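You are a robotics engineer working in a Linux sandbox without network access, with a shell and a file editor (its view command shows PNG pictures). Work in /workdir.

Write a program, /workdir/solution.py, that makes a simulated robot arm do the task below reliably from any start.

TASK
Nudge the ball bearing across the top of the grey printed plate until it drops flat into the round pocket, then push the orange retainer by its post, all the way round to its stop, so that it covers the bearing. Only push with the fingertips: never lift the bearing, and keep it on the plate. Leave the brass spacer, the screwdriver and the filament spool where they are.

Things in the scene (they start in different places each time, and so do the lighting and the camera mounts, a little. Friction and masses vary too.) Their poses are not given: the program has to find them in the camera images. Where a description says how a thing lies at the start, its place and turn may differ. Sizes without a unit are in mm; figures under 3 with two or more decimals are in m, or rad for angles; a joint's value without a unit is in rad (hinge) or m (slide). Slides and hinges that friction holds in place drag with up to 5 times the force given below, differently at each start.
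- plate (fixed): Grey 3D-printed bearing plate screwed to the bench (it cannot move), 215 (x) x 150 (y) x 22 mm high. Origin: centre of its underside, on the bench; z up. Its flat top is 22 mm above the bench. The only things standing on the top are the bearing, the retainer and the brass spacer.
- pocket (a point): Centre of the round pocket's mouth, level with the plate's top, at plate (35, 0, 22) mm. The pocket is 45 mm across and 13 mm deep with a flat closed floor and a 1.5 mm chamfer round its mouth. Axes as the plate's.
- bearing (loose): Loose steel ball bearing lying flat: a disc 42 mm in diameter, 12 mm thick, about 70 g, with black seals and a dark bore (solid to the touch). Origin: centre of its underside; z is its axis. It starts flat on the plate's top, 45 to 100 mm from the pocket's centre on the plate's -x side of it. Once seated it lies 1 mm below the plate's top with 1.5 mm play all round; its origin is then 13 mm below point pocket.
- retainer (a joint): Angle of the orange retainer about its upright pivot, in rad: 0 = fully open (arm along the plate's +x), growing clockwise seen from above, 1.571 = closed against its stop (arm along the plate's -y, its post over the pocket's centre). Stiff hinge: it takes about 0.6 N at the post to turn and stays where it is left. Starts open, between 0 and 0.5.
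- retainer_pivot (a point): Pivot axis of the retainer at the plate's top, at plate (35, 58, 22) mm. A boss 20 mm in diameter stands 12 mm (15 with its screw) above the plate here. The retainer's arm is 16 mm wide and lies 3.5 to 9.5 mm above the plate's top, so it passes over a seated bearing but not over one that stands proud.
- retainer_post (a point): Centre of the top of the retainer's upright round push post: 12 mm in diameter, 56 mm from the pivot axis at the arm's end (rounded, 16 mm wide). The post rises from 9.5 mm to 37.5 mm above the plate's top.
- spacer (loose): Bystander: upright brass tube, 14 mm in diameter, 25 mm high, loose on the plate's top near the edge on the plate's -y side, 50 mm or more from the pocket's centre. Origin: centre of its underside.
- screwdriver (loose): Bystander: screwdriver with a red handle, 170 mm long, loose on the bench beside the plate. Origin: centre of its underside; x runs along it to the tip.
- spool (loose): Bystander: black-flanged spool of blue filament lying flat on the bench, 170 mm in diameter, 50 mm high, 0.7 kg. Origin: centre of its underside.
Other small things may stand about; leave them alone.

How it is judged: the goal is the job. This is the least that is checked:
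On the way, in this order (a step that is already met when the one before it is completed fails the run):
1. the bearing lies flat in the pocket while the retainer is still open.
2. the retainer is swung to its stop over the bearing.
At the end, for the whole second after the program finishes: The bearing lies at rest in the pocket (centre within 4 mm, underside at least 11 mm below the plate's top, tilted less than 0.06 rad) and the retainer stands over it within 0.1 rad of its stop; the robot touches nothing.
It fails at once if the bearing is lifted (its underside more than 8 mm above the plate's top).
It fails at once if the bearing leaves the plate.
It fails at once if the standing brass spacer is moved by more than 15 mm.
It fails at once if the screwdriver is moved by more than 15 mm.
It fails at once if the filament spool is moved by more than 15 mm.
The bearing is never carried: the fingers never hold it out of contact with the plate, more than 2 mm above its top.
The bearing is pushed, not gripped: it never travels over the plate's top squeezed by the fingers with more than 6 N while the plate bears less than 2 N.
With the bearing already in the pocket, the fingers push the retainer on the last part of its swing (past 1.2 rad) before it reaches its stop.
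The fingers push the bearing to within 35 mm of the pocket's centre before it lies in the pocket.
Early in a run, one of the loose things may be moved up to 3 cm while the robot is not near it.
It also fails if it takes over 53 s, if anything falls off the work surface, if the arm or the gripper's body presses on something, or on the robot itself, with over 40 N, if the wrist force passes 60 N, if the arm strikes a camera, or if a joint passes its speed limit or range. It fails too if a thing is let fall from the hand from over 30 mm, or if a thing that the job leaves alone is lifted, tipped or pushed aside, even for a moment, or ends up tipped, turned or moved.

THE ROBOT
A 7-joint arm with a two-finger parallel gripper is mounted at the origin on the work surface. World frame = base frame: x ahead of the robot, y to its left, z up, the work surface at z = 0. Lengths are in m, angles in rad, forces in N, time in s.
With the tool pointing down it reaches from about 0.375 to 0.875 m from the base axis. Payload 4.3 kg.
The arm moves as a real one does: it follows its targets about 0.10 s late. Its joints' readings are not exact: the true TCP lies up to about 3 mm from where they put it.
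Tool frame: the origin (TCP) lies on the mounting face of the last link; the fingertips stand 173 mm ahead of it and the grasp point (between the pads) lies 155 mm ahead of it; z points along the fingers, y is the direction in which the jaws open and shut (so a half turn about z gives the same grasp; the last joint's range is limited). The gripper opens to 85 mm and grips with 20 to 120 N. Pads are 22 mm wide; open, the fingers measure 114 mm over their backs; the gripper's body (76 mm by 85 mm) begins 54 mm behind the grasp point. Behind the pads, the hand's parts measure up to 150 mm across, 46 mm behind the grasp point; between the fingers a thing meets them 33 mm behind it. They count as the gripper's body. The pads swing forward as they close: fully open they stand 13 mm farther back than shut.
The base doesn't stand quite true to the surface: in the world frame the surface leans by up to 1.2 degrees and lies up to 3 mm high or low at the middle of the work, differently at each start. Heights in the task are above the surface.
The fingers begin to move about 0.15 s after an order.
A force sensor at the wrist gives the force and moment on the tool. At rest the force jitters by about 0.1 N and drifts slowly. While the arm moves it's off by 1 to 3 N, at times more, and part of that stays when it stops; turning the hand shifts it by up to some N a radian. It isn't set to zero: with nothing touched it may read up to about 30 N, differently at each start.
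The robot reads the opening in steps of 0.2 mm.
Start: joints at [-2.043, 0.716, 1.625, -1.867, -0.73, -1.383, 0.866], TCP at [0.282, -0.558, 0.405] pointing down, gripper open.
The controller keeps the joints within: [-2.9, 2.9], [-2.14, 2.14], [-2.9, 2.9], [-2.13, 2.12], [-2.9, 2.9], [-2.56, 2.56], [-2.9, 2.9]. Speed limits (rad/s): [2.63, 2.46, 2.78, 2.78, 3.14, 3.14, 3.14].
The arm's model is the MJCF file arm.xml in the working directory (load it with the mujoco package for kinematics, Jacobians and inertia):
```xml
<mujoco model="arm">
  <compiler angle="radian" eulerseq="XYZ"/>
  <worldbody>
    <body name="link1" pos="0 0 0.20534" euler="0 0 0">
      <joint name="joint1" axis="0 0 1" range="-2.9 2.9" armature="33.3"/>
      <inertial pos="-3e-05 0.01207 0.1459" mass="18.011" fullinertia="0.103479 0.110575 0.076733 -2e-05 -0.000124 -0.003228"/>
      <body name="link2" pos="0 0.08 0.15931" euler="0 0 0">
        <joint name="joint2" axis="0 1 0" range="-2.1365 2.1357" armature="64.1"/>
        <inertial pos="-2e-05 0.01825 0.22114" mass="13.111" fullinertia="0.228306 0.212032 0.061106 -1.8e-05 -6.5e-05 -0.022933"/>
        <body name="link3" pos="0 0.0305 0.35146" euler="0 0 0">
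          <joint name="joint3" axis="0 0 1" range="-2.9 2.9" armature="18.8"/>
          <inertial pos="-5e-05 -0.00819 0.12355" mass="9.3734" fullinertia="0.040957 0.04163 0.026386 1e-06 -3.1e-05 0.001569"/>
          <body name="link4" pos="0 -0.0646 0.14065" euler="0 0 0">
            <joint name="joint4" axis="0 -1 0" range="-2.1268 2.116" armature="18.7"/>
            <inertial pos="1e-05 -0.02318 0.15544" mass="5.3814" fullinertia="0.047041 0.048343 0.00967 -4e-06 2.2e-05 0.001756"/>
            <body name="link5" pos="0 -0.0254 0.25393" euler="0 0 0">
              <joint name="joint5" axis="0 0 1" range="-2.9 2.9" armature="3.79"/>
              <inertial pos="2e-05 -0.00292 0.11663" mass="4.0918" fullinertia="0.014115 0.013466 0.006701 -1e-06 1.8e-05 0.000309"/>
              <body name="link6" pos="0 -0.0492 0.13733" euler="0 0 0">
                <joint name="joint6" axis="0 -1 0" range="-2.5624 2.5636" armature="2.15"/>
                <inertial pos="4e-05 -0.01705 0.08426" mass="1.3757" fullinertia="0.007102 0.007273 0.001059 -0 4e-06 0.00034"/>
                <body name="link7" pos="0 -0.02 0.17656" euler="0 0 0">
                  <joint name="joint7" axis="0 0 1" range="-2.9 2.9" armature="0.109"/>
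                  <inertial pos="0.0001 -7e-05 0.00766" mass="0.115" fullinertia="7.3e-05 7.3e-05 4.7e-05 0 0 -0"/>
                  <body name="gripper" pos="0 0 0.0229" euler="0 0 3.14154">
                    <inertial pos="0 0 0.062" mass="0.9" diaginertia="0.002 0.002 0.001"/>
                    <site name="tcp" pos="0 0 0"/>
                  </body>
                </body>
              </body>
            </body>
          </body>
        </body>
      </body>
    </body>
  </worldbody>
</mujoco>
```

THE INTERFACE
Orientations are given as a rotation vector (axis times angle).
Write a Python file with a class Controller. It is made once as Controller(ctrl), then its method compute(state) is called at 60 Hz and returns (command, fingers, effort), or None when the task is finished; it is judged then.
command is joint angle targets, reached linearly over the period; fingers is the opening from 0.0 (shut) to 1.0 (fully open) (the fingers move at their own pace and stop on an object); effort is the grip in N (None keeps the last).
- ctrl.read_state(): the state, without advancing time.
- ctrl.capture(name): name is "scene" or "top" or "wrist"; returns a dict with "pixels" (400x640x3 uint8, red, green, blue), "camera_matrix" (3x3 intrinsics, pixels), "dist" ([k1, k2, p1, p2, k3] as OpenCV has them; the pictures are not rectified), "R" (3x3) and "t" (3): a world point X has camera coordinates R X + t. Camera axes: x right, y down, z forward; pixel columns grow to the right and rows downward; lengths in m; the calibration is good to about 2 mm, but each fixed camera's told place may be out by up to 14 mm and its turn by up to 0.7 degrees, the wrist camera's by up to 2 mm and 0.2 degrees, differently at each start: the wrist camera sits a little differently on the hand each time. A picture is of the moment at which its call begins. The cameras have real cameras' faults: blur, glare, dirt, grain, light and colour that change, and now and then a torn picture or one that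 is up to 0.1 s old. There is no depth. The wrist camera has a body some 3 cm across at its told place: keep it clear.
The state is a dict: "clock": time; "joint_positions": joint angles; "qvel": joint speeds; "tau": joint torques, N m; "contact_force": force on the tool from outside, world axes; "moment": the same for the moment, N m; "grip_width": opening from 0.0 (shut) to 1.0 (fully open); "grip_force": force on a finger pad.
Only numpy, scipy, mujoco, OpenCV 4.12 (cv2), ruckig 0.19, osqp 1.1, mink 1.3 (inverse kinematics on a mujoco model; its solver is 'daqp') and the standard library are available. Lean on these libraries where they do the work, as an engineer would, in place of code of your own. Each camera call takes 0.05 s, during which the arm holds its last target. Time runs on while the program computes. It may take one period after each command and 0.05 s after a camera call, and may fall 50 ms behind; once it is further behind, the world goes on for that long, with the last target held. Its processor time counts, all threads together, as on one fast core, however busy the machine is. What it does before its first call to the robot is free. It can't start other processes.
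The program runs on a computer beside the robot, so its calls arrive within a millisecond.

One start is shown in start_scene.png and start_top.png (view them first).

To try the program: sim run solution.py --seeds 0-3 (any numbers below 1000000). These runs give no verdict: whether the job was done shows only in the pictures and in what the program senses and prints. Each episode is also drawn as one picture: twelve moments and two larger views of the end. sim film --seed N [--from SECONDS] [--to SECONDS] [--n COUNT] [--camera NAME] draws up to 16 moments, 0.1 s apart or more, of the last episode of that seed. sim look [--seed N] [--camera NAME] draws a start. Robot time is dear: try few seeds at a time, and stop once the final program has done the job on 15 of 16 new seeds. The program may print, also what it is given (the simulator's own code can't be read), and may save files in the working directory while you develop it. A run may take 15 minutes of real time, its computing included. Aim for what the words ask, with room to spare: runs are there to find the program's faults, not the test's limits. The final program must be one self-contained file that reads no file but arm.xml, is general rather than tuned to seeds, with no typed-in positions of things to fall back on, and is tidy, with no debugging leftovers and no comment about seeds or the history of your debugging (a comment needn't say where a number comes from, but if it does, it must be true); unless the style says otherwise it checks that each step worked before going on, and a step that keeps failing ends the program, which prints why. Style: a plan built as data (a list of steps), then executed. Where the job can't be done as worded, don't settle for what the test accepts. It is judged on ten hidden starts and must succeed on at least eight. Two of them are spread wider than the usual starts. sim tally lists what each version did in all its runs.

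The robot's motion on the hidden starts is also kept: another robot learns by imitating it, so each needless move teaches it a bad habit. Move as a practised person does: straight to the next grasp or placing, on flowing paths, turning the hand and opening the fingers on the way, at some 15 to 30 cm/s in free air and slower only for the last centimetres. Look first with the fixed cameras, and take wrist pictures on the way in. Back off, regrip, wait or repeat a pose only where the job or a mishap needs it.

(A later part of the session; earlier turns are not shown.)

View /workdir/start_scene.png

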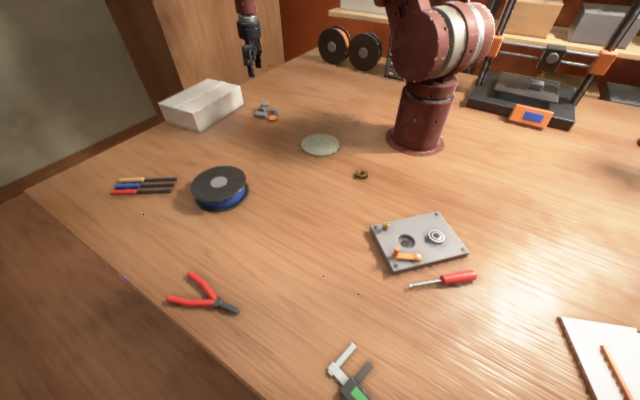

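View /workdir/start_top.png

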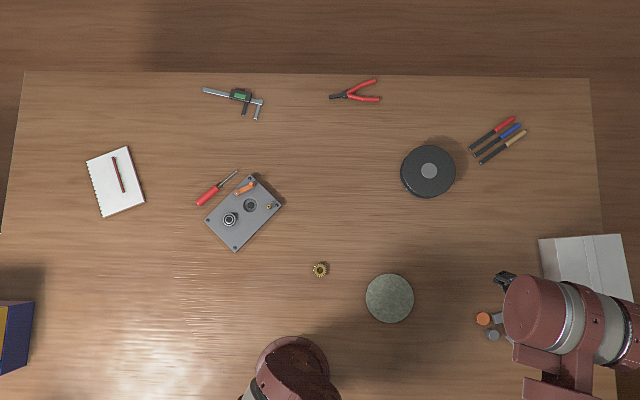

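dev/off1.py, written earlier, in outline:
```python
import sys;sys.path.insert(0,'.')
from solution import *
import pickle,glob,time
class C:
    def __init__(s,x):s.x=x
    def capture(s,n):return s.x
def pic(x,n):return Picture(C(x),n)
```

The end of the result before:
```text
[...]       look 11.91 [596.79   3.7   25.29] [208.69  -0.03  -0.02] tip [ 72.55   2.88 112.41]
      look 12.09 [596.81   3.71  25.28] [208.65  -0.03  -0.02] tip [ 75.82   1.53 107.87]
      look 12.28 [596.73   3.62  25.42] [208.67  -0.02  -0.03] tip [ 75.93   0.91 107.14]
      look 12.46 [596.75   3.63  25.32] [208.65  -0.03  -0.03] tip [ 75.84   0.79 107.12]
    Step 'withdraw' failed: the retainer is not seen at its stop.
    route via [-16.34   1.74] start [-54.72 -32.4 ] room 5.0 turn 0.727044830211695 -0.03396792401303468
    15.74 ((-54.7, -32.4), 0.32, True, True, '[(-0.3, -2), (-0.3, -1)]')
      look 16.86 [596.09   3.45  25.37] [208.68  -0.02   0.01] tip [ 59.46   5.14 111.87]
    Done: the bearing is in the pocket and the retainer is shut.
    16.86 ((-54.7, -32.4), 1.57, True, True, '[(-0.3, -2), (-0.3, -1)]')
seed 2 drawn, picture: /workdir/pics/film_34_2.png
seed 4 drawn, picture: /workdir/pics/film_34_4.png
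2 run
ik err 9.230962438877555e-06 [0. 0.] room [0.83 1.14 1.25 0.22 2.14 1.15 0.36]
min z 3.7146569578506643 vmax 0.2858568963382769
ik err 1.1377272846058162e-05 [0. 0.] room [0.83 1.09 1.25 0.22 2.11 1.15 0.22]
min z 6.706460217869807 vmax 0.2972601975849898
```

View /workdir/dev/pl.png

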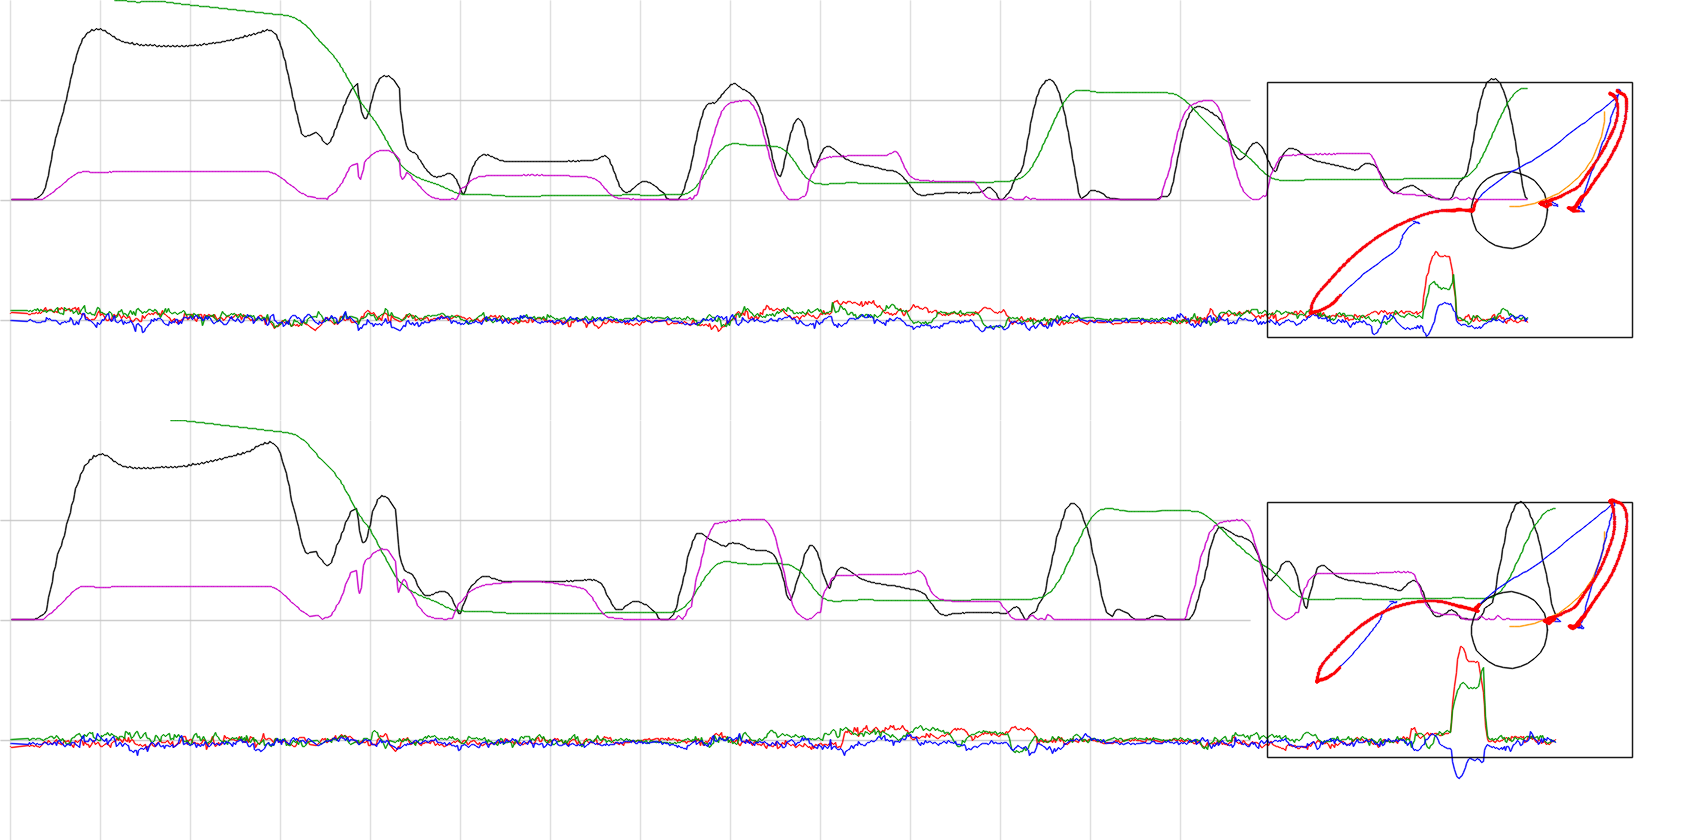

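```bash
cd /workdir; python3 - <<'E'
import sys;sys.path.insert(0,'dev')
from off1 import *
import solution as S
for f in sorted(glob.glob('dev/r_*.pkl')):
    d=pickle.load(open(f,'rb'));i,pose=d['views'][0];p=pic(d['shots'][i][2],'wrist');pl=Plate(pose)
    o=S.best_place
    def bp(sc,pts):
        s,pl_=o(sc,pts);sc=sc.copy();sc[np.linalg.norm(pts[...,:2]-pl_,axis=-1)<.015]=0;s2,p2=o(sc,pts);print('%.2f'%s,pl_*1e3,'2nd %.2f'%s2,p2*1e3,end=' ');return s,pl_
    S.best_place=bp;find_spacer(p,pl);S.best_place=o
    dt=np.diff([s['clock'] for s,_,_ in d['log']]);print(dt[dt>.02][:7])
E
cat solution.py
```

```text
0.32 [ 63.05 -58.31] 2nd 0.06 [ 82.2  -75.66] [0.22 0.07 0.07 0.07 0.07]
0.27 [ 64.68 -49.75] 2nd 0.07 [107.14   3.68] [0.12 0.07 0.07 0.07 0.07 0.07 0.07]
0.33 [ 69.48 -58.58] 2nd 0.06 [ 13.72 -77.15] [0.21 0.07 0.07 0.07 0.07]
0.30 [ 54.18 -52.04] 2nd 0.06 [-60.28 -75.65] [0.18 0.07 0.07 0.07 0.07]
0.38 [ 74.59 -53.17] 2nd 0.13 [107.77 -41.32] [0.17 0.07 0.07 0.07 0.07]
0.38 [ 47.03 -49.7 ] 2nd 0.08 [-104.86  -55.05] [0.18 0.07 0.07 0.07 0.07]
0.35 [ 73.05 -54.39] 2nd 0.09 [107.86 -23.66] [0.27 0.07 0.07 0.07 0.07 0.07 0.07]
0.34 [ 69.91 -57.12] 2nd 0.13 [107.63 -39.47] [0.25 0.07 0.07 0.07 0.07 0.07 0.07]
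0.33 [ 69.48 -58.58] 2nd 0.06 [ 13.72 -77.15] [0.21 0.07 0.07 0.07 0.07 0.07 0.07]
0.30 [ 49.25 -54.15] 2nd 0.11 [107.99 -18.92] [0.23 0.07 0.07 0.07 0.07 0.07 0.07]
0.26 [ 46.83 -55.32] 2nd 0.09 [107.68 -58.77] [0.24 0.07 0.07 0.07 0.07 0.07 0.07]
0.39 [ 59.45 -48.58] 2nd 0.12 [107.83 -45.88] [0.22 0.07 0.07 0.07 0.07]
0.16 [ 72.   -51.48] 2nd 0.08 [ 65.58 -75.24] [0.18 0.07 0.07 0.07 0.07]
0.36 [ 76.12 -51.4 ] 2nd 0.07 [ 14.75 -75.78] [0.19 0.07 0.07 0.07 0.07]
0.07 [-106.7   -42.79] 2nd 0.06 [-107.09  -61.62] [0.19 0.07 0.07 0.07 0.07]
0.36 [ 62.01 -53.39] 2nd 0.10 [107.63 -16.13] [0.23 0.07 0.07 0.07 0.07]
0.39 [ 62.26 -48.83] 2nd 0.13 [107.67 -53.42] [0.12 0.07 0.07 0.07 0.07]
0.38 [ 74.91 -53.45] 2nd 0.12 [107.58 -41.53] [0.18 0.07 0.07 0.07 0.07 0.07 0.07]
0.29 [ 54.64 -52.43] 2nd 0.06 [-103.98  -10.41] [0.18 0.07 0.07 0.07 0.07 0.07 0.07]
"""Push the bearing into the plate's pocket, then swing the retainer shut over it.

The job is PLAN, a list of steps near the end of this file, which Controller executes.
Units are m, rad, N and s. The plate frame used here has its origin at the centre of the
plate's top. A hand pose is (x, y, z of the fingertips, yaw, swivel): the fingers always
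point down, and the swivel (the angle of joint 3) settles the arm's spare freedom.
"""
import collections
import itertools
from typing import Callable, NamedTuple

import cv2
import mink
import mujoco
import numpy as np
import ruckig
from scipy.spatial.transform import Rotation

cv2.setNumThreads(1)

# The workpiece, in the plate frame.
PLATE_HALF = np.array([0.1075, 0.075])
PLATE_HEIGHT = 0.022
POCKET = np.array([0.035, 0.0])
POCKET_DEPTH = 0.013
PIVOT = np.array([0.035, 0.058])
BOSS_RADIUS, BOSS_HEIGHT = 0.010, 0.015
ARM_HALF_WIDTH, ARM_MID_HEIGHT = 0.008, 0.0065
POST_REACH, POST_RADIUS, POST_TOP = 0.056, 0.006, 0.0375
STOP_ANGLE = np.pi / 2
BEARING_RADIUS, BEARING_HEIGHT = 0.021, 0.012
SPACER_RADIUS, SPACER_HEIGHT = 0.007, 0.025

# Markings, as measured in wrist pictures.
SCREWS = [(sx * 0.0965, sy * 0.064) for sx in (-1, 1) for sy in (-1, 1)]
SCREW_RADIUS, PIVOT_SCREW_RADIUS, FLOOR_DISC_RADIUS = 0.005, 0.005, 0.011
BORE_RADIUS, SEAL_RADII = 0.0083, (0.0135, 0.0165)
BEARING_MATCH = 0.55        # least ring score that counts as the bearing
RETAINER_CONTRAST = 0.15    # least contrast in orange that counts as the retainer's arm

# The hand.
PERIOD = 1 / 60
TIP_LENGTH = 0.173
FULL_OPENING = 0.085
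PAD_HALF_WIDTH = 0.011
FINGER_THICKNESS = 0.0145
GRIP_EFFORT = 20.0
CRADLE_GAP = 0.022      # the pads' edges, this far apart, keep the bearing centred as they push
CRADLE_DEPTH = PAD_HALF_WIDTH + np.sqrt(BEARING_RADIUS**2 - (CRADLE_GAP / 2)**2)

# Fingertip heights above the plate's top.
FLIGHT_HEIGHT, VIEW_HEIGHT, HOVER_HEIGHT = 0.185, 0.13, 0.026
BEARING_PUSH_HEIGHT, POST_PUSH_HEIGHT = 0.007, 0.022
HOP_HEIGHT, LEAVE_HEIGHT = 0.054, 0.11
SAG = 0.002             # the arm dips by this much as a descent turns into a push

TRAVEL_SPEED, NEAR_SPEED, LOWERING_SPEED = 0.27, 0.2, 0.05
PUSH_SPEED, SEATING_SPEED, FEELING_SPEED = 0.065, 0.022, 0.012
STAND_OFF = 0.013       # the fingers come down this far behind what they will push
BEARING_CREEP = (-0.012, 0.003)     # the slow last part of each push, from its expected end
POST_CREEP = (-0.009, 0.008)
STOP_FORCE, BLOCKED_FORCE = 5.0, 10.0
ATTEMPTS = 3


class StepFailed(Exception):
    """A step did not have its effect; the message says why."""


def heading(angle):
    return np.stack([np.cos(angle), np.sin(angle)], -1)


def direction(vector):
    return np.arctan2(vector[..., 1], vector[..., 0])


def wrap(angle):
    return (angle + np.pi) % (2 * np.pi) - np.pi


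def at_height(xy, z):
    xy = np.asarray(xy, float)
    return np.concatenate([xy, np.full(xy.shape[:-1] + (1,), z)], -1)


def grid(centre, half_size, cell):
    """Square-celled 2D points round a centre, indexed [row (y), column (x)]."""
    nx, ny = np.round(np.broadcast_to(half_size, 2) / cell).astype(int)
    return np.stack(np.meshgrid(np.arange(-nx, nx + 1), np.arange(-ny, ny + 1)), -1) * cell + centre


# ------------------------------------------------------------------ seeing

class Plate:
    """Pose of the plate: position of its top's centre, then yaw, pitch and roll."""

    def __init__(self, pose):
        self.pose = np.array(pose, float)
        self.yaw = self.pose[3]
        self.axes = Rotation.from_euler("ZYX", self.pose[3:]).as_matrix()

    def to_world(self, points):
        return points @ self.axes.T + self.pose[:3]

    def to_local(self, points):
        return (points - self.pose[:3]) @ self.axes


class Picture:
    """One camera picture, read at points in the world."""

    def __init__(self, ctrl, camera):
        self.shot = ctrl.capture(camera)
        self.on_wrist = camera == "wrist"
        self.position = -self.shot["R"].T @ self.shot["t"]
        self.pixels = cv2.GaussianBlur(self.shot["pixels"].astype(np.float32) + 4, (0, 0),
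                                       1.0 if self.on_wrist else 0.6)

    def project(self, points):
        local = points @ self.shot["R"].T + self.shot["t"]
        x, y = np.moveaxis(local[..., :2] / np.maximum(local[..., 2:], 1e-3), -1, 0)
        k1, k2, p1, p2, k3 = self.shot["dist"]
        r2 = np.minimum(x * x + y * y, 2.0)
        gain = 1 + r2 * (k1 + r2 * (k2 + r2 * k3))
        bent = np.stack([x * gain + 2 * p1 * x * y + p2 * (r2 + 2 * x * x),
                         y * gain + 2 * p2 * x * y + p1 * (r2 + 2 * y * y)], -1)
        matrix = self.shot["camera_matrix"]
        return bent * matrix.diagonal()[:2] + matrix[:2, 2]

    def read(self, points):
        """Colours at a 2D array of points, and which of the points are in view."""
        uv = self.project(points).astype(np.float32)
        u, v = uv[..., 0], uv[..., 1]
        rows, columns = self.pixels.shape[:2]
        if self.on_wrist:   # the nearly shut hand fills the bottom of the picture
            rows = np.interp(np.abs(u - 303), [45, 75, 160, 300], [241, 285, 295, 375])
        seen = (u > 1) & (u < columns - 2) & (v > 1) & (v < rows - 2)
        return cv2.remap(self.pixels, uv, None, cv2.INTER_LINEAR, borderMode=cv2.BORDER_REPLICATE), seen


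def warmth(colours):
    """High on the bench and the retainer, low on the plate, and much the same in shadow."""
    return np.log(colours[..., 0] / colours[..., 2])


def plate_likeness(picture, points):
    """About +0.5 where the picture is grey, -0.5 on wood and 0 out of view."""
    colours, seen = picture.read(points)
    if not seen.any():
        return np.zeros(seen.shape, np.float32)
    warm = warmth(colours)
    wood = max(np.percentile(warm[seen], 75 if picture.on_wrist else 50), 0.1)
    return ((np.clip(1 - warm / wood, -0.1, 1.3) - 0.5) * seen).astype(np.float32)


def outline_kernel(yaw, cell):
    """Filter that answers to a plate-sized patch: its rim minus its surroundings."""
    points = grid(0, 0.155, cell) @ np.stack([heading(yaw), heading(yaw + np.pi / 2)]).T
    outside = (np.abs(points) - PLATE_HALF).max(-1)
    rim, around = (outside < 0) & (outside > -0.022), (outside > 0) & (outside < 0.022)
    return (rim / rim.sum() - around / around.sum()).astype(np.float32)


def slide_to_plate(picture, plate):
    """The given pose, shifted by up to 5 cm to where the picture shows the plate's outline."""
    cell = 0.004
    kernel = outline_kernel(0.0, cell)
    points = plate.to_world(at_height(grid(0, 0.205, cell), 0))
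    score = cv2.matchTemplate(plate_likeness(picture, points), kernel, cv2.TM_CCORR)
    column, row = np.array(cv2.minMaxLoc(score)[3]) + len(kernel) // 2
    return Plate([*points[row, column], *plate.pose[3:]])


def plate_edges(camera, pocket_empty):
    """Points and outward normals of the plate's edges as seen from a place in its frame,
    with, for each, whether it is an edge of colour rather than of brightness."""
    edges = []
    for axis in (0, 1):
        along = np.arange(0.005 - PLATE_HALF[1 - axis], PLATE_HALF[1 - axis], 0.005)
        for normal in (np.eye(2)[axis], -np.eye(2)[axis]):
            side_shows = camera[:2] @ normal > PLATE_HALF[axis]
            points = normal * PLATE_HALF + along[:, None] * np.eye(2)[1 - axis]
            edges.append((at_height(points, -PLATE_HEIGHT * side_shows), np.tile(normal, (len(along), 1)), True))
    spokes = heading(np.arange(16) * np.pi / 8)
    edges.append((at_height(PIVOT + PIVOT_SCREW_RADIUS * spokes, BOSS_HEIGHT), spokes, True))
    if pocket_empty:
        edges.append((at_height(POCKET + FLOOR_DISC_RADIUS * spokes, -POCKET_DEPTH), spokes, False))
    edges += [(at_height(screw + SCREW_RADIUS * spokes[::2], 0), spokes[::2], False) for screw in SCREWS]
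    points, normals, coloured = zip(*edges)
    return np.vstack(points), at_height(np.vstack(normals), 0), np.repeat(coloured, [len(p) for p in points])


def edge_offsets(picture, plate, points, normals, coloured, reach):
    """How far along its normal each edge point is found, and whether it is found at all."""
    steps = np.linspace(-reach, reach, 25)
    colours, seen = picture.read(plate.to_world(points[:, None] + steps[:, None] * normals[:, None]))
    face, face_seen = picture.read(plate.to_world(at_height(grid(0, PLATE_HALF * 0.8, 0.008), 0)))
    if not face_seen.any():
        return np.zeros(len(points)), np.zeros(len(points), bool)
    red, green, blue = np.median(face[face_seen], 0)
    signal = np.where(coloured[:, None], colours[..., 0] / red - colours[..., 2] / blue, colours[..., 1] / green)
    slope = cv2.GaussianBlur(np.gradient(signal, steps, axis=1), (7, 1), 0)
    peak, each = slope[:, 1:-1].argmax(1) + 1, np.arange(len(points))
    before, top, after = (slope[each, peak + k] for k in (-1, 0, 1))
    between = (before - after) / np.minimum(2 * (before - 2 * top + after), -1e-9)
    found = seen.all(1) & (top >= np.maximum(before, after)) & (top > (15 if picture.on_wrist else 8))
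    return steps[peak] + between * (steps[1] - steps[0]), found


def fit_plate(picture, guess, pocket_empty=True):
    """Refine a plate pose on the picture's edges. Returns it and the share of edge points that agree."""
    if picture.on_wrist:
        reaches, spread = (0.012, 0.006, 0.004), np.array([0.02, 0.02, 0.02, 0.05, 0.006, 0.006])
    else:
        reaches, spread = (0.016, 0.010), np.array([0.02, 0.02, 1e-4, 0.1, 1e-4, 1e-4])
    prior, plate, nudge = np.r_[guess.pose[:4], 0, 0], guess, 1e-4
    points, normals, coloured = plate_edges(plate.to_local(picture.position), pocket_empty)
    for reach in reaches:
        offsets, found = edge_offsets(picture, plate, points, normals, coloured, reach)
        model, normal = points[found], normals[found]
        expected = picture.project(plate.to_world(model))
        tangent = picture.project(plate.to_world(model + nudge * np.cross(normal, [0, 0, 1]))) - expected
        across = heading(direction(tangent) + np.pi / 2)

        def shift(world):
            return ((picture.project(world) - expected) * across).sum(1)

        error = shift(plate.to_world(model + offsets[found, None] * normal))
        jacobian = np.stack([shift(Plate(plate.pose + d).to_world(model)) for d in nudge * np.eye(6)], 1) / nudge
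        change = np.zeros(6)
        for scale in np.geomspace(reach * 600, 0.7, 8):
            weighted = jacobian.T / (1 + ((error - jacobian @ change) / scale)**2)**2
            change = np.linalg.solve(weighted @ jacobian + np.diag(spread**-2),
                                     weighted @ error + (prior - plate.pose) / spread**2)
        plate = Plate(plate.pose + change)
    in_view = picture.read(plate.to_world(points[None]))[1].sum()
    tolerance = 2.0 if picture.on_wrist else 1.0
    return plate, (np.abs(error - jacobian @ change) < tolerance).sum() / max(in_view, 60)


def find_retainer(picture, plate):
    """The retainer's angle and how strongly its orange arm stands out there."""
    angles = np.arange(-0.15, STOP_ANGLE + 0.2, 0.01)
    along, across = (g.ravel() for g in np.meshgrid(np.arange(0.013, 0.049, 0.003),
                                                   np.arange(-0.0155, 0.016, 0.001)))
    points = (PIVOT + along[:, None] * heading(-angles)[:, None]
              + across[:, None] * heading(np.pi / 2 - angles)[:, None])
    colours, seen = picture.read(plate.to_world(at_height(points, ARM_MID_HEIGHT)))
    orange = seen * (colours[..., 0] - colours[..., 2]) / np.median(colours[..., 1])
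    bloom = np.arange(-2, 3) * 0.001    # a bright arm seems to spread sideways into its own shadow
    off_axis = np.abs(across[:, None] - bloom)
    inside, beside = 1.0 * (off_axis < ARM_HALF_WIDTH), 1.0 * (np.abs(off_axis - ARM_HALF_WIDTH - 0.003) < 0.003)
    contrast = orange @ inside / np.maximum(seen @ inside, 1) - orange @ beside / np.maximum(seen @ beside, 1)
    contrast = contrast.max(1) * (seen.mean(1) > 0.4)
    best = contrast.argmax()
    return angles[best], contrast[best] * (seen[best].mean() > 0.6)


def ring_scores(picture, plate, points, cell):
    """Likeness (up to 1) to the bearing's face round each of a grid of points, less its border.

    Both the bore and the seal must match, as a screw head or the empty pocket matches the bore.
    """
    radius = np.linalg.norm(grid(0, 0.019, cell), axis=-1)
    dark = (radius < BORE_RADIUS) | ((radius > SEAL_RADII[0]) & (radius < SEAL_RADII[1]))
    colours, seen = picture.read(plate.to_world(points))
    seen, light = seen.astype(np.float32), np.log(colours[..., 1])

    def blur(image, size):
        return cv2.GaussianBlur(image.astype(np.float32), (0, 0), size / cell, borderType=cv2.BORDER_REPLICATE)

    face = blur(~dark, 0.0012) - blur(~dark, 0.0025)
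    light = (light - blur(light * seen, 0.002) / np.maximum(blur(seen, 0.002), 1e-3)) * seen

    def total(image, kernel):
        return cv2.matchTemplate(image, kernel.astype(np.float32), cv2.TM_CCORR)

    def correlation(zone):
        pattern = zone * (face - face[zone].mean()) / face[zone].std()
        count = np.maximum(total(seen, zone), 1)
        mean = total(light, zone) / count
        spread = np.sqrt(np.maximum(total(light * light, zone) / count - mean**2, 0.015**2))
        return (total(light, pattern) - mean * total(seen, pattern)) / count / spread * (count > 0.6 * zone.sum())

    border = len(radius) // 2
    scores = np.minimum(correlation(radius < 0.0115), correlation((radius > 0.0115) & (radius < 0.0192)))
< truncated lines 307-550 >
...share u of the way along."""
        u = np.asarray(u)[..., None]
        bearing = (1 - u)**2 * self.start + 2 * u * (1 - u) * self.via + u**2 * POCKET
        angle = direction((1 - u) * (self.via - self.start) + u * (POCKET - self.via))
        return bearing + (ahead - CRADLE_DEPTH) * heading(angle), angle

    def clearance(self, obstacles):
        along = np.linspace(0, 1, 15)
        places, angles = self.fingers(along, np.r_[-STAND_OFF, np.zeros(14)][:, None])
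        bearings = self.fingers(along, CRADLE_DEPTH)[0]
        room = (PLATE_HALF - np.abs(bearings)).min() - 0.005
        for centre, radius in obstacles:
            offset = centre - places
            local = np.stack([(offset * heading(angles + turn)).sum(1) for turn in (0, np.pi / 2)], 1)
            beyond = np.maximum(np.abs(local) - [PAD_HALF_WIDTH, CRADLE_GAP / 2 + FINGER_THICKNESS], 0)
            room = min(room, np.linalg.norm(beyond, axis=1).min() - radius,
                       np.linalg.norm(bearings[2:] - centre, axis=1).min() - radius - BEARING_RADIUS)
        return room


def polyline(poses):
    """A path through evenly spaced poses."""
    shares, columns = np.linspace(0, 1, len(poses)), np.transpose(poses)
    return lambda u: np.array([np.interp(u, shares, column) for column in columns])


def until(done):
    while not done():
        yield


def behind_post(angle, gap=0.0):
    """Place of the shut fingers, a pad's edge this gap behind the post, and the way they push."""
    push = -angle - np.pi / 2
    return PIVOT + POST_REACH * heading(-angle) - (POST_RADIUS + PAD_HALF_WIDTH + gap) * heading(push), push


# ------------------------------------------------------------------ the job

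class Job:
    """What is known of the scene, and the actions and checks that the plan is made of.

    An action is a generator that yields once a control period. It may return while its last
    stroke is still running out, so that the next action's first stroke blends with it.
    """

    def __init__(self, ctrl):
        self.ctrl, self.kinematics, self.search = ctrl, Kinematics(), BenchSearch()
        self.joints = self.measured_joints = np.array(ctrl.read_state()["joint_positions"])
        self.hand = Hand(self.kinematics.hand_pose(self.joints))
        self.forces, self.sightings = collections.deque(maxlen=24), []
        self.plate = self.bearing = self.spacer = self.retainer = self.route = None
        self.bearing_posture = self.post_posture = None
        self.push_height = BEARING_PUSH_HEIGHT
        self.pocket_empty, self.seated, self.stop_felt = True, False, False

    def sense(self, state):
        self.measured_joints = np.array(state["joint_positions"])
        self.forces.append(np.array(state["contact_force"]))

    def command(self):
        self.hand.advance()
        self.joints = self.kinematics.solve(self.hand.pose, self.joints)
        return self.joints, self.hand.gap / FULL_OPENING, GRIP_EFFORT

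    # Moving and feeling

    def pose(self, place, push, height, posture):
        """Hand pose over a place on the plate, for pushing in a direction given in its frame."""
        return np.r_[self.plate.to_world(at_height(place, height)),
                     self.plate.yaw + push + np.pi * posture.half_turns, posture.swivel]

    def bearing_pose(self, share, ahead, height):
        return self.pose(*self.route.fingers(share, ahead), height, self.bearing_posture)

    def post_pose(self, angle, gap, height=POST_PUSH_HEIGHT):
        return self.pose(*behind_post(angle, gap), height, self.post_posture)

    def height(self, pose):
        return self.plate.to_local(pose[:3])[2]

    def rise_to(self, height):
        self.hand.move_by([0, 0, max(height - self.height(self.hand.goal), 0), 0, 0], NEAR_SPEED)

    def force(self):
        return np.mean(list(self.forces)[-2:], 0)

    def carefully_until(self, done):
        """Wait as until() does, but flinch away from any jump in the force on the hand."""
        while not done():
            jump = self.forces[-1] - np.mean(list(self.forces)[:8], 0)
            if np.linalg.norm(jump) > BLOCKED_FORCE:
                away = jump / np.linalg.norm(jump)
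                clear = self.kinematics.hand_pose(self.measured_joints)[:3] + 0.003 * away
                self.hand.halt_at(np.r_[clear, self.hand.pose[3:]])
                if away[2] > 0.5 and self.height(clear) < BEARING_HEIGHT:   # they touched the plate
                    self.push_height += 0.003
                raise StepFailed("the fingers met an unexpected resistance")
            yield

    def plan_route(self):
        obstacles = [(PIVOT + share * POST_REACH * heading(-self.retainer), BOSS_RADIUS) for share in (0, 0.5, 1)]
        if self.spacer is not None:
            obstacles.append((self.spacer, SPACER_RADIUS))
        self.route = Route(self.bearing, obstacles)

    def plan_postures(self):
        stations = [self.route.fingers(0, -STAND_OFF), self.route.fingers(1),
                    behind_post(self.retainer, STAND_OFF), behind_post(STOP_ANGLE)]
        places, pushes = map(np.array, zip(*stations))
        self.bearing_posture, self.post_posture = choose_postures(
            self.kinematics, self.hand.goal, self.plate.to_world(at_height(places, 0)), self.plate.yaw + pushes)

    # Looking through the wrist camera

    def look(self):
        """Take a picture and refine the plate's pose by it. Returns the view, or None."""
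        picture = Picture(self.ctrl, "wrist")
        guess = self.plate if self.sightings else slide_to_plate(picture, self.plate)
        plate, agreement = fit_plate(picture, guess, self.pocket_empty)
        if agreement < 0.5:
            return None
        self.sightings = self.sightings[-2:] + [plate.pose]
        self.plate = Plate(np.median(self.sightings, 0))    # outvotes a stale or torn picture
        return picture, plate

    def look_for(self, note, complaint):
        """Take pictures until note() is satisfied by one, and return that view."""
        for _ in range(4):
            view = self.look()
            if view and note(view):
                return view
            for _ in range(8):
                yield
        raise StepFailed(complaint)

    def agrees(self, pose):
        return np.linalg.norm(pose[:3] - self.plate.pose[:3]) < 0.002

    def plate_confirmed(self):
        return sum(map(self.agrees, self.sightings)) >= 2

    def note_bearing(self, view):
        """Update where the bearing lies; says whether it was seen."""
        loose, place = find_loose_bearing([view])
        flat = tipped = 0
        push = self.route.fingers(1)[1]
        if not self.pocket_empty:
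            flat, tipped = find_pocketed_bearing(*view, push)
        if max(loose, flat, tipped) < BEARING_MATCH:
            return False
        self.seated = flat > max(loose, tipped - 0.03)
        if not self.seated:
            self.bearing = place if loose > tipped else POCKET - 0.008 * heading(push)
        return True

    def note_retainer(self, view):
        """Update the retainer's angle; says whether it was seen."""
        angle, contrast = find_retainer(*view)
        if contrast > RETAINER_CONTRAST:
            self.retainer = angle
        return contrast > RETAINER_CONTRAST

    # Actions

    def survey(self):
        yield
        views = self.search.find([Picture(self.ctrl, camera) for camera in ("top", "scene")])
        if not views:
            raise StepFailed("the fixed cameras do not show the plate")
        self.plate = Plate(np.mean([plate.pose for _, plate in views], 0))
        self.retainer = find_retainer(*views[0])[0]
        self.bearing = find_loose_bearing(views)[1]

    def fly_over_plate(self):
        self.hand.gap = CRADLE_GAP
        self.plan_route()
        self.plan_postures()
        self.rise_to(VIEW_HEIGHT)
        yield from until(lambda: self.height(self.hand.pose) > HOP_HEIGHT)
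        over = 0.8 * self.bearing + 0.2 * POCKET, self.route.fingers(0)[1]
        flight = self.hand.swing_to(self.pose(*over, FLIGHT_HEIGHT, self.bearing_posture), TRAVEL_SPEED)
        yield from until(lambda: flight.time_left < 0.45)
        self.hand.move_to(self.pose(*over, VIEW_HEIGHT, self.bearing_posture), NEAR_SPEED / 2)
        yield from until(lambda: flight.time_left < 0.03)
        view = yield from self.look_for(self.note_bearing, "the wrist camera does not show the bearing")
        self.note_retainer(view)
        self.spacer = find_spacer(*view)
        self.plan_route()
        if abs(wrap(self.route.fingers(0)[1] - over[1])) > 0.2:     # the bearing has moved since the survey
            self.plan_postures()

    def get_behind_bearing(self):
        if self.seated:
            return

        def aim(height, speed):
            self.plan_route()
            return self.hand.move_to(self.bearing_pose(0, -STAND_OFF, height), speed)

        def lined_up():
            rest = self.hand.goal - self.hand.pose
            return np.linalg.norm(rest[:2]) + CRADLE_DEPTH * abs(rest[3]) < 0.007

        descent = aim(HOVER_HEIGHT, NEAR_SPEED)
        for share in (0.25, 0.85):
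            yield from until(lambda: descent.progress > share)
            view = self.look()
            if view and self.agrees(view[1].pose):
                self.note_bearing(view)
            aim(HOVER_HEIGHT, NEAR_SPEED)
        if not self.plate_confirmed():
            yield from self.look_for(lambda view: self.plate_confirmed() and self.note_bearing(view),
                                     "the wrist pictures disagree about the plate")
            aim(HOVER_HEIGHT, NEAR_SPEED)
        if self.route.room < 0:
            raise StepFailed("there is no clear way from the bearing to the pocket")
        yield from until(lined_up)
        lowering = aim(self.push_height + SAG, LOWERING_SPEED)
        yield from self.carefully_until(lambda: lowering.time_left < 0.2)

    def push_bearing(self):
        if self.seated:
            return
        self.pocket_empty = False
        shares = np.linspace(0, 1, 41)
        aheads = np.interp(shares, [0, 1], [-STAND_OFF, BEARING_CREEP[0]])
        heights = self.push_height + np.interp(shares * np.linalg.norm(POCKET - self.bearing), [0.013, 0.03], [SAG, 0])
        push = self.hand.follow(polyline(list(map(self.bearing_pose, shares, aheads, heights))), PUSH_SPEED)
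        yield from self.carefully_until(lambda: push.time_left < 0.3)
        self.hand.move_to(self.bearing_pose(1, BEARING_CREEP[1], self.push_height), SEATING_SPEED)
        yield from self.carefully_until(lambda: not self.hand.strokes)

    def get_behind_post(self):
        self.hand.gap, self.stop_felt = 0.0, False
        self.rise_to(HOP_HEIGHT)
        yield from until(lambda: self.height(self.hand.pose) > BEARING_HEIGHT)
        hop = self.hand.move_to(self.post_pose(self.retainer, STAND_OFF, HOP_HEIGHT), NEAR_SPEED)
        yield from until(lambda: hop.time_left < 0.3)
        lowering = self.hand.move_to(self.post_pose(self.retainer, STAND_OFF), NEAR_SPEED)
        yield from self.carefully_until(lambda: lowering.time_left < 0.25)

    def swing_retainer(self):
        shares = np.linspace(0, 1, 41)
        to_go = STOP_ANGLE + POST_CREEP[0] / POST_REACH - self.retainer
        angles = self.retainer + shares * max(to_go, 0)
        gaps = np.maximum(STAND_OFF * (1 - shares)**3, -to_go * POST_REACH)
        swing = self.hand.follow(polyline(list(map(self.post_pose, angles, gaps))), PUSH_SPEED)
        yield from self.carefully_until(lambda: swing.time_left < 0.3)
        self.hand.move_to(self.post_pose(STOP_ANGLE, -POST_CREEP[1]), FEELING_SPEED)
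        dragging, backward = np.mean(self.forces, 0), self.plate.axes[:, 0]
        while self.hand.strokes and not self.stop_felt:
            yield
            self.stop_felt = (self.force() - dragging) @ backward > STOP_FORCE
        self.hand.halt_at(self.hand.pose)

    def withdraw(self):
        forward = heading(self.hand.pose[3] - np.pi * self.post_posture.half_turns)
        release = self.hand.move_by(np.r_[-0.008 * forward, 0, 0, 0], NEAR_SPEED)
        yield from until(lambda: release.progress > 0.3)
        self.rise_to(LEAVE_HEIGHT)
        yield from until(lambda: not self.hand.strokes)

    # Checks

    def check_seated(self):
        try:
            view = yield from self.look_for(lambda view: self.note_bearing(view) and self.seated,
                                            "the bearing is not seen lying flat in the pocket")
        except StepFailed:
            self.push_height = max(self.push_height - 0.0015, BEARING_PUSH_HEIGHT - 0.0015)  # they may have missed it
            raise
        self.note_retainer(view)

    def check_shut(self):
        yield from self.look_for(lambda view: self.note_retainer(view) and self.retainer > STOP_ANGLE - 0.09,
                                 "the retainer is not seen at its stop")
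        if not self.stop_felt:
            raise StepFailed("the retainer's stop was not felt")


class Step(NamedTuple):
    """Its action and its check are generators that raise StepFailed if something is amiss."""
    name: str
    action: Callable
    on_failure: str             # the step to go on from
    check: Callable | None = None


PLAN = [
    Step("find the plate", Job.survey, on_failure="find the plate"),
    Step("fly over the plate", Job.fly_over_plate, on_failure="fly over the plate"),
    Step("get behind the bearing", Job.get_behind_bearing, on_failure="fly over the plate"),
    Step("push the bearing home", Job.push_bearing, check=Job.check_seated, on_failure="fly over the plate"),
    Step("get behind the post", Job.get_behind_post, on_failure="withdraw"),
    Step("swing the retainer shut", Job.swing_retainer, on_failure="withdraw"),
    Step("withdraw", Job.withdraw, check=Job.check_shut, on_failure="get behind the post"),
]


class Controller:
    def __init__(self, ctrl):
        self.job = Job(ctrl)
        self.run = self.execute(PLAN)

    def execute(self, plan):
        names = [step.name for step in plan]
        failures = dict.fromkeys(names, 0)
        index = 0
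        while index < len(plan):
            step = plan[index]
            try:
                yield from step.action(self.job)
                if step.check:
                    yield from step.check(self.job)
                index += 1
            except StepFailed as reason:
                failures[step.name] += 1
                print(f"Step '{step.name}' failed: {reason}.")
                if failures[step.name] == ATTEMPTS:
                    print(f"Giving up after {ATTEMPTS} attempts.")
                    return
                index = names.index(step.on_failure)
        print("Done: the bearing is in the pocket and the retainer is shut.")

    def compute(self, state):
        self.job.sense(state)
        try:
            next(self.run)
        except StopIteration:
            return None
        return self.job.command()
```

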